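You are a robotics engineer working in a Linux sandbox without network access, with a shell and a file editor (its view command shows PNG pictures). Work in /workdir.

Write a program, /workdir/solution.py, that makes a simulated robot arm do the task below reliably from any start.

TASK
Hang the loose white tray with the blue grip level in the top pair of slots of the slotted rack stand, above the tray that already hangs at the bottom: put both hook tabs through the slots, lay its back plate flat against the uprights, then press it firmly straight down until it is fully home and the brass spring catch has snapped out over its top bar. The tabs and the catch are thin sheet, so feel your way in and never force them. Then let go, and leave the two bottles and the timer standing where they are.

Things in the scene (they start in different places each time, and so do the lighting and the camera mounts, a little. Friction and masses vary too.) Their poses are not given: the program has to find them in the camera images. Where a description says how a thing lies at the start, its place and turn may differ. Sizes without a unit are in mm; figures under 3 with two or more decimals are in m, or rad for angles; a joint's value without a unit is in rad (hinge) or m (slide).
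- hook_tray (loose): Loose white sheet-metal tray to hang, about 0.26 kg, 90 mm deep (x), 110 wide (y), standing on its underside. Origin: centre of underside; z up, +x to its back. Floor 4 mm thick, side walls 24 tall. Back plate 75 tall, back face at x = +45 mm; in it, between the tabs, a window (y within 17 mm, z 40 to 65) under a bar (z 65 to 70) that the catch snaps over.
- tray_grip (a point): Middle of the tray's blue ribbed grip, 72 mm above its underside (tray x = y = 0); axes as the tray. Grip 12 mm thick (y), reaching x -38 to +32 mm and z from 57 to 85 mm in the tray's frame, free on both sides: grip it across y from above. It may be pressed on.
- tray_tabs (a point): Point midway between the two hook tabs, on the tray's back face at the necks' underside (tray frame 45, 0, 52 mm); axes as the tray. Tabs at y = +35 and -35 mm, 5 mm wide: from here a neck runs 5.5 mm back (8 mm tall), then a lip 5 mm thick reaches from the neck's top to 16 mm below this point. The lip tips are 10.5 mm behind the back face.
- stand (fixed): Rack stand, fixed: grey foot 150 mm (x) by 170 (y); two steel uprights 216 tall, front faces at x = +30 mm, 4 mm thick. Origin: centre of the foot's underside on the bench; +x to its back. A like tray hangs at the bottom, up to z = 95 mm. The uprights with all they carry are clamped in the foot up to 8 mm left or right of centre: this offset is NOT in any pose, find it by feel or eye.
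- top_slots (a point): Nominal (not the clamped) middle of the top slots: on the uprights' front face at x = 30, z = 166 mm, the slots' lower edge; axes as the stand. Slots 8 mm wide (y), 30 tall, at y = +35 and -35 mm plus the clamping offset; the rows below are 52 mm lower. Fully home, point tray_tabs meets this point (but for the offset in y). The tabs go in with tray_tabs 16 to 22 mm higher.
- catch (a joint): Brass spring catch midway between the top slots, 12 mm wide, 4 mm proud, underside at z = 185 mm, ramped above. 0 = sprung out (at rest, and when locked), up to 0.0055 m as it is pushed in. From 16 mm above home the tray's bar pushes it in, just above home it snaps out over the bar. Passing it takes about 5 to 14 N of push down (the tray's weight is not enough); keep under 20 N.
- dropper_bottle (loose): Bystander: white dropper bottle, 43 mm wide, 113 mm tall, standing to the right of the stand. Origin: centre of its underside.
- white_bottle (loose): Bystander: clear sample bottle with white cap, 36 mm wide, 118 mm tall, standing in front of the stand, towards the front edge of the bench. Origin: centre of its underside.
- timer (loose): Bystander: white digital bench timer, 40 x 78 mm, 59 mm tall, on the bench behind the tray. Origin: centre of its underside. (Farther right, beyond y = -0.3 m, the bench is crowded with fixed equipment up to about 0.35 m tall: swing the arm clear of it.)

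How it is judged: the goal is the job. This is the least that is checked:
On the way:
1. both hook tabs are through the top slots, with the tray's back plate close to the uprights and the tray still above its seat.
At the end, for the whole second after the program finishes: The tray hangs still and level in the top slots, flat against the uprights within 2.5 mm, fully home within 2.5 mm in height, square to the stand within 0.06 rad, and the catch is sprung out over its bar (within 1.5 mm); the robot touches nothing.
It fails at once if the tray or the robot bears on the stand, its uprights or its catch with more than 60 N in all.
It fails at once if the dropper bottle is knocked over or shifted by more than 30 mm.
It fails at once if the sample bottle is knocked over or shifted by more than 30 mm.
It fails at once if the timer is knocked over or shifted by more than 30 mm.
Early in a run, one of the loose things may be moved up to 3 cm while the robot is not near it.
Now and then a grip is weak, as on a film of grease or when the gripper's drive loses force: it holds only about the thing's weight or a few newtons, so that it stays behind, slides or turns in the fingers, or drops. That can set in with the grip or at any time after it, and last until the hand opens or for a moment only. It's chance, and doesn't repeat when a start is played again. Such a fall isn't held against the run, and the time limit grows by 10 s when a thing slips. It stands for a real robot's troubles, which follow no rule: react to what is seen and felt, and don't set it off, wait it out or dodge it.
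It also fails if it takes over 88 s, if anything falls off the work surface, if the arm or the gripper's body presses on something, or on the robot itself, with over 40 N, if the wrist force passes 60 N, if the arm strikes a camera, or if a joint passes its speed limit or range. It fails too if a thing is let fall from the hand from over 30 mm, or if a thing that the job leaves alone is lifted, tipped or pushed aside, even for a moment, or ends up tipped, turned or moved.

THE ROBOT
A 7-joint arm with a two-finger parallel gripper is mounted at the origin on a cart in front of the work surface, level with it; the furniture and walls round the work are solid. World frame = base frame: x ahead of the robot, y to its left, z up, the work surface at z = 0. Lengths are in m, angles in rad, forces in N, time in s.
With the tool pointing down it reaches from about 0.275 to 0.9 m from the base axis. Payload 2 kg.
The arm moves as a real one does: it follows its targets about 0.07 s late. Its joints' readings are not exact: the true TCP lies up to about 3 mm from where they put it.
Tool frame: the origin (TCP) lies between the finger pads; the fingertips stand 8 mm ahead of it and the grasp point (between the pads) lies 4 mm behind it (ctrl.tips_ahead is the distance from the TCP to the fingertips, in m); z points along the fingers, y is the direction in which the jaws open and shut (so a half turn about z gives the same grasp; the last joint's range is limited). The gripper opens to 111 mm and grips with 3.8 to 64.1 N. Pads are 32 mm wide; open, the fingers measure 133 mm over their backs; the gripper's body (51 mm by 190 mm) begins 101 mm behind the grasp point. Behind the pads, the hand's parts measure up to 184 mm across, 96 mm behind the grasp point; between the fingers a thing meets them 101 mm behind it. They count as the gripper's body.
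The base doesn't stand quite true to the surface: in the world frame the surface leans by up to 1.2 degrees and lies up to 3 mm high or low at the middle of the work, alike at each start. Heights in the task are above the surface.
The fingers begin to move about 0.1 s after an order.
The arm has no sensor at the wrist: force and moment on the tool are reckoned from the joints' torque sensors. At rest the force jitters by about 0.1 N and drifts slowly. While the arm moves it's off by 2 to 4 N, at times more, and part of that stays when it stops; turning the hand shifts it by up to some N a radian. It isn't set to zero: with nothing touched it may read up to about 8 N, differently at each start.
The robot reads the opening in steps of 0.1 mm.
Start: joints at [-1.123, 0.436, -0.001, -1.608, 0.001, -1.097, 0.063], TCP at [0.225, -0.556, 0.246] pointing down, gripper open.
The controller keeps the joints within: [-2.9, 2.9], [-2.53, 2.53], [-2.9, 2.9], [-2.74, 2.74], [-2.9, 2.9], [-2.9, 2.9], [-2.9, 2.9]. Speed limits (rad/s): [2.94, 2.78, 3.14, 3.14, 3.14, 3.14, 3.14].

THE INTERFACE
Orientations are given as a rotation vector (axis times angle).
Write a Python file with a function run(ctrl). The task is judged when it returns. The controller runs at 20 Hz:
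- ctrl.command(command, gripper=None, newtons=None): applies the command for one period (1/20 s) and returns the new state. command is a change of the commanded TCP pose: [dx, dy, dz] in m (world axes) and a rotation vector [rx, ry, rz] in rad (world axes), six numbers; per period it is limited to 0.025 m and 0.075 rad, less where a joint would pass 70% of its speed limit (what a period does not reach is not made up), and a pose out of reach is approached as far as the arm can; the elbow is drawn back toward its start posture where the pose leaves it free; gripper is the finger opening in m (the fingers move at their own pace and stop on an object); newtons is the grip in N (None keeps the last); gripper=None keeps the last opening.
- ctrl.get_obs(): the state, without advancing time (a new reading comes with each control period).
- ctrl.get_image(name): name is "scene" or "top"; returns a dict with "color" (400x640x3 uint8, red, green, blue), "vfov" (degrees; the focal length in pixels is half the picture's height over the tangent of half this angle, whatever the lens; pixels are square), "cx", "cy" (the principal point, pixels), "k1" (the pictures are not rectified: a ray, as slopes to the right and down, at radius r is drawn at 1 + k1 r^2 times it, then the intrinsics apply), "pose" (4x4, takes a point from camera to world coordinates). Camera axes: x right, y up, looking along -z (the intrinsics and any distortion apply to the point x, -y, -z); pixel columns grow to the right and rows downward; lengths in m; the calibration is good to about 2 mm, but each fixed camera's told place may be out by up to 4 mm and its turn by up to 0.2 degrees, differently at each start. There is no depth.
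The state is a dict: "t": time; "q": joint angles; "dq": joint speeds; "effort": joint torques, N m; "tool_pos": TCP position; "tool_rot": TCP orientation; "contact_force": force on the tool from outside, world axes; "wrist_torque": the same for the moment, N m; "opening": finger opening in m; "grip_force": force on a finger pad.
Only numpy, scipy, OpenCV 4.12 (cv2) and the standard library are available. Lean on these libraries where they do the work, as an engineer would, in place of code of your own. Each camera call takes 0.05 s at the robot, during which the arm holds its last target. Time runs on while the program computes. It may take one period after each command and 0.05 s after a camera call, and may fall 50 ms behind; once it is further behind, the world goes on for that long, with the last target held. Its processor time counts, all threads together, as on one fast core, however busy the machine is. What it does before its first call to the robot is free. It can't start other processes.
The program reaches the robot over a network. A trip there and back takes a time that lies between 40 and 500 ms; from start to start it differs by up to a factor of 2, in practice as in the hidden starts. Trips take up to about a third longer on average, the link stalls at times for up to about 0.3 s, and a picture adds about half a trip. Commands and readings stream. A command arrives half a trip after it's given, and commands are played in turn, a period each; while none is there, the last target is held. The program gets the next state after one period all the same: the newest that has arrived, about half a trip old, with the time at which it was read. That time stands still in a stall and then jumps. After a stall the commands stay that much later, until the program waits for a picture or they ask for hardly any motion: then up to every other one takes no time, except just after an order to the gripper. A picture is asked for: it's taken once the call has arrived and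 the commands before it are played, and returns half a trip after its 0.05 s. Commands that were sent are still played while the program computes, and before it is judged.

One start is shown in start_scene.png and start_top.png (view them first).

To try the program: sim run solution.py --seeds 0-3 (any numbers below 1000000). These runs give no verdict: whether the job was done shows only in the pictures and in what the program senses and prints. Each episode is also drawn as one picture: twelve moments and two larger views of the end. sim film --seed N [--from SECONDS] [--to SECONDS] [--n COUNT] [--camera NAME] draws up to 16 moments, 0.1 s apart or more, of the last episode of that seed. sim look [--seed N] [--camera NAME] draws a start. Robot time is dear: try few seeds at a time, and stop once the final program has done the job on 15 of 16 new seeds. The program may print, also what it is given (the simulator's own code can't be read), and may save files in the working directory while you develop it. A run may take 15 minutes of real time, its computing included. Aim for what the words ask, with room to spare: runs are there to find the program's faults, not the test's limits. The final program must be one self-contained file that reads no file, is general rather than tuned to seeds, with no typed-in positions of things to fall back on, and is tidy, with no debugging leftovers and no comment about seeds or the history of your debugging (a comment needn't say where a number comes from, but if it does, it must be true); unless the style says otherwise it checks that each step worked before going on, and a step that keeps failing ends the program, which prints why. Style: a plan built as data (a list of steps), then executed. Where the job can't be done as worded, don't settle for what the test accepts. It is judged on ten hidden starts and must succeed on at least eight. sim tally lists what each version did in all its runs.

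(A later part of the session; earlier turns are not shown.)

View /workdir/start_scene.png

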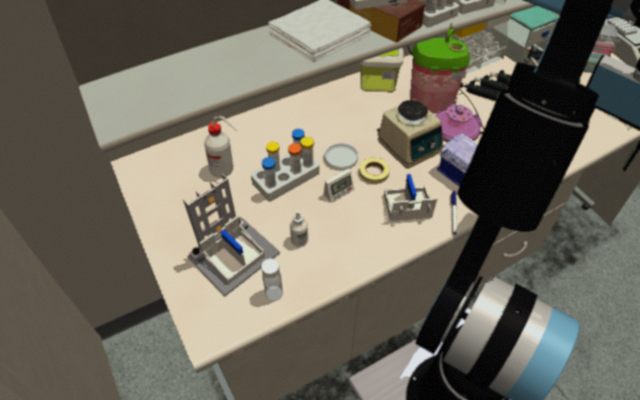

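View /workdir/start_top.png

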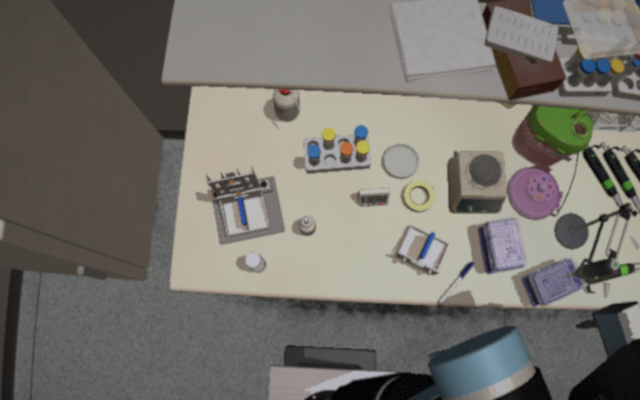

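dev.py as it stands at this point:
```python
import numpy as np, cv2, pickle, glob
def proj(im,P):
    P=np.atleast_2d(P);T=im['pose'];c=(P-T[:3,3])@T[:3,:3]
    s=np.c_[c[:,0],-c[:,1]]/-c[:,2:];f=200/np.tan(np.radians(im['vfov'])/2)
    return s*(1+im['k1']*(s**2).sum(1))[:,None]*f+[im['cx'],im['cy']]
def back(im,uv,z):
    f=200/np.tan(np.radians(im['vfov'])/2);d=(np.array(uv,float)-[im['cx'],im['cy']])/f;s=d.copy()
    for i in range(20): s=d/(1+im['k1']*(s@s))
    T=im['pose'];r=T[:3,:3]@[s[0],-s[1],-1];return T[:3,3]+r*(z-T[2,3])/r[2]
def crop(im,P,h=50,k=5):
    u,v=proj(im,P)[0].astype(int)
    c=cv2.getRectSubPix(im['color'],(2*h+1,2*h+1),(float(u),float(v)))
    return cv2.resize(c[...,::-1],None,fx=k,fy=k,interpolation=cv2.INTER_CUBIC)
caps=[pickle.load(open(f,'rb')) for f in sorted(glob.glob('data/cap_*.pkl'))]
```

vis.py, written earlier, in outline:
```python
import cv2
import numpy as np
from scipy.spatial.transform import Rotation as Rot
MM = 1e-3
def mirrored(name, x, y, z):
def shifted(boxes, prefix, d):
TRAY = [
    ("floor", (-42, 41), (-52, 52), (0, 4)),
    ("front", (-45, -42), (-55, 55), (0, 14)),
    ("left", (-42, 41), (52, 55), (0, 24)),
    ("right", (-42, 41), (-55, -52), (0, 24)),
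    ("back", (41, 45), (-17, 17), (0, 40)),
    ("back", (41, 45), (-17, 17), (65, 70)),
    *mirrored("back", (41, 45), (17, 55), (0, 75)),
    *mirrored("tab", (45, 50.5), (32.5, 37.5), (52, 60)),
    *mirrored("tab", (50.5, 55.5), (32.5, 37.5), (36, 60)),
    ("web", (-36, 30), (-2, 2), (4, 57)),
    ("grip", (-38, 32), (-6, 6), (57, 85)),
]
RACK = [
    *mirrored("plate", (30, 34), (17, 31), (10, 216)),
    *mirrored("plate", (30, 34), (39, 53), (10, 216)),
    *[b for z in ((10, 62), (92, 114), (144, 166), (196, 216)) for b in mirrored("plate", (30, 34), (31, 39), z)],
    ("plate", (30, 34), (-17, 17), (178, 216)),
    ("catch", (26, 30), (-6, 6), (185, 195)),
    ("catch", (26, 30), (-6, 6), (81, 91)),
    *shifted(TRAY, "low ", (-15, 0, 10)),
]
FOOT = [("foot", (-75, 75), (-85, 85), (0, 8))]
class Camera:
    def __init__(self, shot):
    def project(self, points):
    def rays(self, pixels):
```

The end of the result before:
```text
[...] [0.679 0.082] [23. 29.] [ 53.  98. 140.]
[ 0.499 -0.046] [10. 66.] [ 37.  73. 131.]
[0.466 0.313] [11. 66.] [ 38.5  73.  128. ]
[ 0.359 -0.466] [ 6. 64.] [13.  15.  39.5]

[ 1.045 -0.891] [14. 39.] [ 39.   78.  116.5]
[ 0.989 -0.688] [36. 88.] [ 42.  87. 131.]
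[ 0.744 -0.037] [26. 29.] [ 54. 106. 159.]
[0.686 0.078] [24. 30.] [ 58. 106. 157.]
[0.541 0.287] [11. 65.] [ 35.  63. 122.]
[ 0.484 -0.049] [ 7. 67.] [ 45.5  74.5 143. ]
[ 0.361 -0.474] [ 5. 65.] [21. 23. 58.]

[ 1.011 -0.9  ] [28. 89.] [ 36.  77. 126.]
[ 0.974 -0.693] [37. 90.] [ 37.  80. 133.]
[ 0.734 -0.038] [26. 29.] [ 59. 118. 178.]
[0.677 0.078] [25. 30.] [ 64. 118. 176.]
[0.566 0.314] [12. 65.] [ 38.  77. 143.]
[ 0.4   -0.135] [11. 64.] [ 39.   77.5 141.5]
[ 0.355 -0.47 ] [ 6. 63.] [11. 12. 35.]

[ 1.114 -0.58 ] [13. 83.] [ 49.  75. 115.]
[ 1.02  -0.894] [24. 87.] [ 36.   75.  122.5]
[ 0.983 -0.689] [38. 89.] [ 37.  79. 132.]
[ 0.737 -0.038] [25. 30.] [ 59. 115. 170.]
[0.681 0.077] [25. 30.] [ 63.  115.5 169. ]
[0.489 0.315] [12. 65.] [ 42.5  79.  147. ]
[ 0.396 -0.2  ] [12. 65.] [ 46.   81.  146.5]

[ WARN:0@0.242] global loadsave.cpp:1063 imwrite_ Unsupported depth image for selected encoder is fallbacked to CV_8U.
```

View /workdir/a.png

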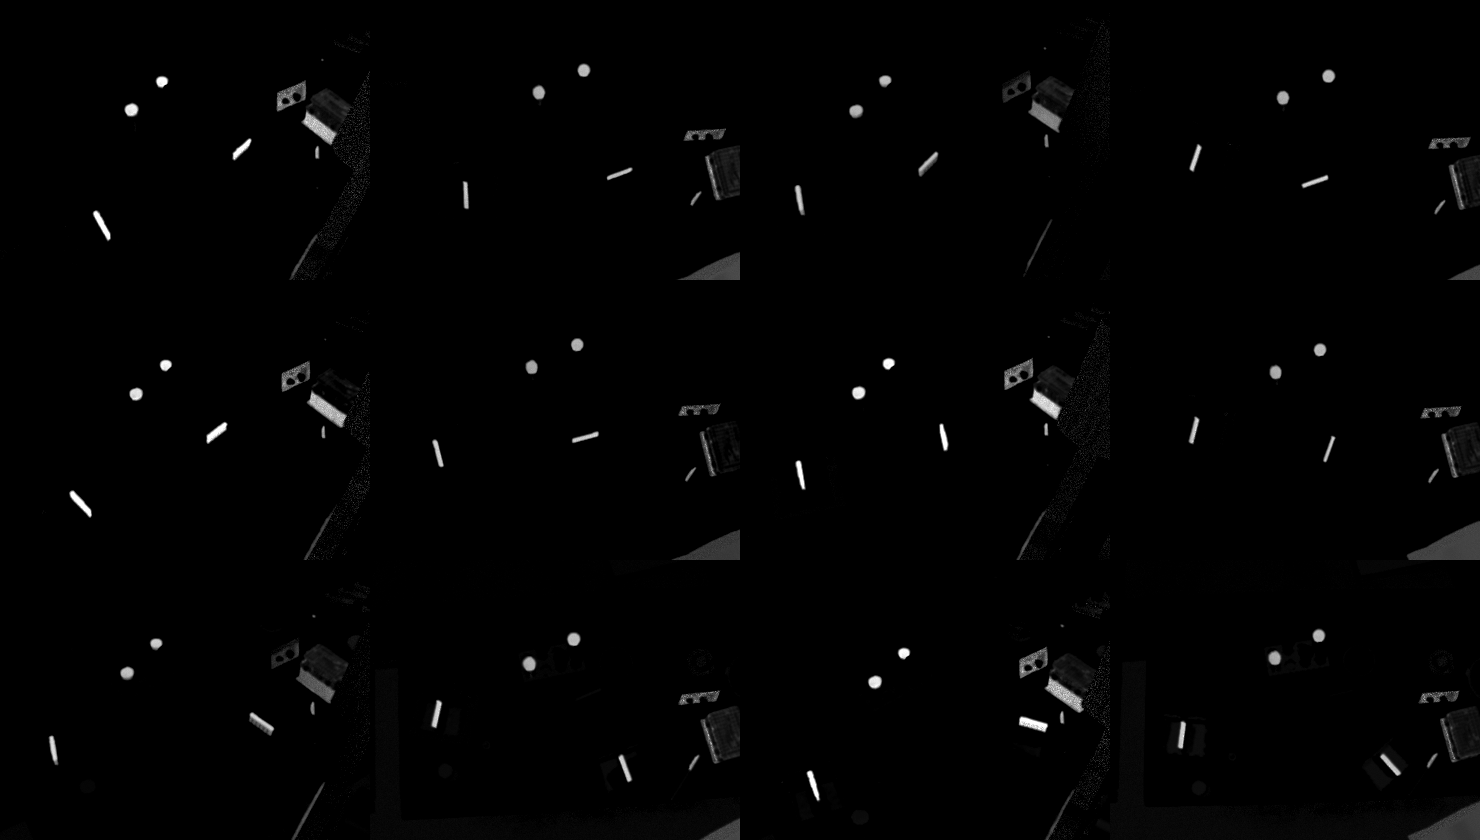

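```bash
cd /workdir; cat >> vis.py <<'E'


def pose(position, rotvec=(0, 0, 0), yaw=0.0):
    T = np.eye(4)
    T[:3, :3] = cv2.Rodrigues(np.float64(rotvec))[0] @ cv2.Rodrigues(np.float64([0, 0, yaw]))[0]
    T[:3, 3] = position
    return T

def apply(T, points):
    return np.asarray(points) @ T[:3, :3].T + T[:3, 3]

CORNERS = np.array(np.meshgrid([0, 1], [0, 1], [0, 1])).reshape(3, -1).T

class Model:
    def __init__(self, boxes):
        self.names = sorted({b[0] for b in boxes})
        self.ids = [self.names.index(b[0]) for b in boxes]
        self.bounds = np.array([b[1:] for b in boxes]) * MM
        self.corners = self.bounds[:, np.arange(3), CORNERS]

SUB = 3
BLUR = 0.8

class View:
    def __init__(self, cam, parts, margin=8):
        self.cam = cam
        uv = np.vstack([cam.project(apply(T, m.corners.reshape(-1, 3))) for m, T in parts])
        size = np.array(cam.image.shape[1::-1])
        self.lo = np.clip(uv.min(0) - margin, 0, size - 8).astype(int)
        hi = np.clip(uv.max(0) + margin, self.lo + 8, size).astype(int)
        self.size = tuple(int(n) for n in hi - self.lo)
        self.image = cam.image[self.lo[1]:hi[1], self.lo[0]:hi[0]]
        grid = np.dstack(np.meshgrid(*[np.arange(a, b) for a, b in zip(self.lo, hi)]))
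        self.rays = cam.rays(grid).astype(np.float32)
        self.fine = cv2.resize(self.rays, None, fx=SUB, fy=SUB, interpolation=cv2.INTER_LINEAR)

    def render(self, parts):
        depth = np.full(self.fine.shape[:2], 9, np.float32)
        label = np.zeros(depth.shape, np.uint8)
        for k, (model, T) in enumerate(parts):
            eye = (self.cam.origin - T[:3, 3]) @ T[:3, :3]
            inv = [1 / (c + 1e-9) for c in cv2.split(cv2.transform(self.fine, T[:3, :3].T))]
            uv = (self.cam.project(apply(T, model.corners)) - self.lo + 0.5) * SUB
            spans = np.maximum(np.c_[uv.min(1) - 1, uv.max(1) + 2], 0).astype(int)
            for name, box, (u0, v0, u1, v1) in zip(model.ids, np.float32(model.bounds - eye[:, None]), spans):
                at = np.s_[v0:v1, u0:u1]
                planes = [(lo * c[at], hi * c[at]) for (lo, hi), c in zip(box, inv)]
                near = [np.minimum(*p) for p in planes]
                far = [np.maximum(*p) for p in planes]
                enter = np.maximum(np.maximum(near[0], near[1]), near[2])
                hit = (enter < np.minimum(np.minimum(far[0], far[1]), far[2])) & (enter < depth[at] - 1e-5)
                depth[at][hit] = enter[hit]
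                label[at][hit] = (1 + 80 * k + 3 * name + np.where(enter == near[2], 2, enter == near[1]))[hit]
        return label, depth

    def paint(self, label, reach):
        ids = np.flatnonzero(np.bincount(label.ravel()))
        cover = [cv2.GaussianBlur(cv2.resize(np.float32(label == i), self.size, interpolation=cv2.INTER_AREA), (5, 5), BLUR) for i in ids]
        cover = np.array(cover)
        A = cover.reshape(len(ids), -1).T
        I = self.image.reshape(-1, 3)
        mean = I.mean(0)
        colours = np.linalg.solve(A.T @ A + 0.05 * np.eye(len(ids)), A.T @ (I - mean)) + mean
        flat = np.float32(A @ colours).reshape(self.image.shape)
        painted = flat.copy()
        if reach:
            rest = self.image - flat
            for a in cover:
                w = a ** 3
                s = cv2.blur(cv2.blur(np.dstack([rest * w[..., None], w]), (reach, reach)), (reach, reach))
                painted += s[..., :3] * (a / (s[..., 3] + 0.01))[..., None]
        return painted, flat

def fit(cams, place, start, spread, rounds=10, show=None):
    """place(params, i) -> parts as camera i sees them."""
    start, spread = np.array(start, float), np.array(spread, float)
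    p = start.copy()
    views = [View(c, place(p, i)) for i, c in enumerate(cams)]
    for k in range(rounds):
        H, g, score = np.diag(spread ** -2), (start - p) / spread ** 2, []
        smooth = 1.5 if k < rounds // 3 else 0
        for i, view in enumerate(views):
            parts = place(p, i)
            label, depth = view.render(parts)
            painted, flat = view.paint(label, 0 if smooth else 7)
            if show is not None and k == rounds - 1: show.append((view, painted, label))
            error = view.image - painted
            near = cv2.erode(depth, np.ones((4 * SUB, 4 * SUB)))[1::SUB, 1::SUB]
            owner = cv2.dilate(label, np.ones((4 * SUB, 4 * SUB)))[1::SUB, 1::SUB]
            use = near < 9
            score.append(np.abs(view.image - flat)[use].mean() / np.abs(view.image[use] - np.median(view.image[use], 0)).mean())
            if smooth:
                painted, error = (cv2.GaussianBlur(a, (0, 0), smooth) for a in (painted, error))
            slope = np.stack([cv2.Sobel(painted, -1, *d, ksize=1, scale=0.5)[use] for d in ((1, 0), (0, 1))], -1)
            error = error[use]
            points = view.cam.origin + view.rays[use] * near[use][:, None]
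            owner = (owner[use] - 1) // 80
            base = view.cam.project(points)
            flow = np.zeros((len(points), 2, len(p)), np.float32)
            for j in range(len(p)):
                moved = points.copy()
                for n, ((_, T), (_, T2)) in enumerate(zip(parts, place(p + 1e-4 * np.eye(len(p))[j], i))):
                    moved[owner == n] = apply(T2 @ np.linalg.inv(T), points[owner == n])
                flow[..., j] = (view.cam.project(moved) - base) / 1e-4
            w = 1 / np.sqrt(1 + (error ** 2).mean(1) / 12 ** 2) / 40
            J = (-(slope * w[:, None, None]) @ flow).reshape(-1, len(p))
            H += J.T @ J
            g += J.T @ (error * w[:, None]).ravel()
        p += np.linalg.solve(H, g) * 1.3
        if show is not None and 0: print(k, (p * 1000).round(1))
    return p, score, np.sqrt(np.diag(np.linalg.inv(H)))

def grips(cam):
    r, _, b = cv2.split(cam.image)
    n, labels, stats, _ = cv2.connectedComponentsWithStats(np.uint8(((b - r) / (b + r + 20) > 0.3) & (b > 60)))
    found = []
    for i in np.flatnonzero((stats[:, 4] > 40) & (stats[:, 4] < 500)):
        points = cam.at_height(np.argwhere(labels == i)[:, ::-1], 0.085)[:, :2]
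        size, axes = np.linalg.eigh(np.cov(points.T))
        width, length = np.sqrt(12 * size)
        if width < 0.02 and 0.05 < length < 0.08 and np.hypot(*points.mean(0)) < 0.8:
            found.append((points.mean(0), np.arctan2(axes[1, 1], axes[0, 1])))
    return found
E
cat > t2.py <<'E'
from dev import *
from vis import *
import time
np.set_printoptions(suppress=True,linewidth=200,precision=2)
cv2.setNumThreads(1)
mT,mR,mF=Model(TRAY),Model(RACK),Model(FOOT)
def pS(p,i):
    T=pose(p[:3]+(p[7:10] if i==0 else p[10:13]),(*p[4:6],0),p[3]); return [(mF,T),(mR,T@pose((0,p[6],0)))]
def pT(p,i):
    return [(mT,pose(p[:3]+(p[6:9] if i==0 else p[9:12]),(*p[4:6],0),p[3]))]
def pic(show):
    o=[]
    for v,pa,l in show:
        o.append(np.vstack([cv2.resize(np.clip(a,0,255).astype(np.uint8),(330,330),interpolation=cv2.INTER_CUBIC) for a in (v.image,pa,128+2*(v.image-pa))]))
    return np.hstack(o)[...,::-1]
if __name__=='__main__':
  S=[];Tp=[];res=[]
  for d in caps:
    cams=[Camera(d[n][0]) for n in ('scene','top')]
    g=sorted(grips(cams[1]),key=lambda a:-a[0][1]); assert len(g)==2
    c,y=g[0]; y=(y+np.pi/2)%np.pi-np.pi/2
    c=cams[1].at_height(cams[1].project(np.r_[c,.085])[None],.095)[0,:2]+.018*np.array([np.cos(y),np.sin(y)])
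    t=time.process_time();sh=[]
    p,s,sd=fit(cams,pS,[*c,0,y,0,0,0]+[0]*6,[.02,.02,.003,.1,.02,.02,.008]+[.003]*6,15,sh)
    print('S',p*1000,np.array(s),time.process_time()-t,sd[3:7]*1000);S.append(pic(sh));res.append(p)
    c,y=g[1];o=[]
    for yy in (y,y+np.pi):
        sh=[];t=time.process_time()
        p,s,sd=fit(cams,pT,[*(c+.003*np.array([np.cos(yy),np.sin(yy)])),0,yy,0,0]+[0]*6,[.02,.02,.003,.1,.02,.02]+[.003]*6,9,sh)
        print(' T',p*1000,np.array(s),time.process_time()-t);o.append((sum(s),pic(sh)))
    Tp.append(min(o,key=lambda a:a[0])[1])
  pickle.dump(res,open('data/S.pk','wb'))
  for n,S in (('s',S),('t',Tp)): cv2.imwrite(n+'.png',np.vstack([np.hstack(S[:3]),np.hstack(S[3:6])]))
E
OPENBLAS_NUM_THREADS=1 python3 t2.py
```

View /workdir/s.png

View /workdir/t.png

```text
S [440.09 264.88   1.2   46.16 -19.44  -1.58  -7.81   1.71   3.6   -4.31  -1.68  -3.38   5.51] [0.26 0.3 ] 0.775062677 [1.35 1.09 1.08 0.17]
 T [ 474.17 -121.57   -3.38 1901.23  -22.45   -4.98    2.5     0.25   -1.81   -2.39   -0.31   -1.56] [0.22 0.17] 0.14141593400000008
 T [ 474.16 -121.83   -2.62 5054.26   18.5    -3.87    1.39    1.32   -1.87   -1.32   -1.26   -0.75] [0.6  0.27] 0.1625645229999999
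S [ 544.25  280.56   -2.78 -297.07  -10.64    8.71    4.05   -1.44   -0.06   -5.23    1.4    -0.02    2.45] [0.43 0.52] 0.7817284300000003 [1.54 1.21 1.35 0.2 ]
 T [ 466.52    0.55   -0.72 1898.18  -18.3    33.76   -2.67   -0.25   -1.28    2.56    0.23    0.56] [0.29 0.42] 0.17090309599999998
 T [ 465.83    1.11    0.91 5048.76   34.08   49.65   -3.26    0.41   -0.2     3.09   -0.29    1.1 ] [0.53 0.45] 0.1863655620000002
S [477.98 316.96   2.55 272.98  -3.06  13.04  -0.84   0.05   0.55  -0.62  -0.12  -0.5    3.17] [0.51 0.34] 0.887486532 [1.37 1.14 1.27 0.16]
 T [ 498.95  -45.21   -4.11 1816.7   -21.69   36.77    3.14   -2.07   -2.97   -3.11    2.02   -1.15] [0.52 0.4 ] 0.1759663269999998
 T [ 497.49  -45.98    1.53 4957.85   38.56   30.      0.34    0.23    2.51   -0.38   -0.17   -0.98] [0.3  0.37] 0.1809219500000001
S [ 555.15  281.68   -3.25 -253.75  -18.8    11.61   -0.82    0.59    2.47   -8.21   -0.59   -2.44    4.95] [0.62 0.64] 0.6887362449999999 [1.55 1.22 1.32 0.2 ]
 T [ 482.5   -54.51    0.65 2757.03  -91.68  -41.4    -1.37    1.45   -4.37    1.43   -1.6     5.02] [0.72 0.71] 0.14733145599999986
 T [ 483.82  -54.52   -2.03 5883.51  -70.95   16.67   -0.92    1.84   -4.      0.88   -1.95    1.98] [0.63 0.64] 0.16719732500000006
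S [ 581.09  305.87    0.88 -253.06   -6.61   19.7     1.82    4.89    2.52   -8.8    -4.87   -2.55    9.68] [0.31 0.38] 0.7388697640000004 [1.59 1.23 1.32 0.21]
 T [  403.5   -137.23    -0.17 -2860.36    10.64   -55.37     2.87    -2.1     -2.41    -2.71     2.05     2.24] [0.33 0.28] 0.17566095700000073
 T [ 403.39 -137.76   -1.1   263.63  -15.32   15.27    2.84   -1.72   -1.43   -2.81    1.62    0.33] [0.2  0.22] 0.18563742100000002
S [ 509.4   318.97   -0.91 -127.42   -1.78    4.13   -6.4     4.53    2.1    -7.02   -4.41   -1.9     6.11] [0.35 0.28] 0.7757018280000008 [1.3  1.11 1.03 0.17]
 T [  397.41  -198.74     3.81 -2468.04    21.48   -14.69     2.09    -0.99    -1.9     -1.99     1.05     5.7 ] [0.31 0.39] 0.18544150099999968
 T [ 402.83 -200.48   -2.55  672.55    4.5    12.26    4.19   -2.74   -4.37   -4.08    2.67    1.82] [0.3  0.33] 0.17302682700000016
```

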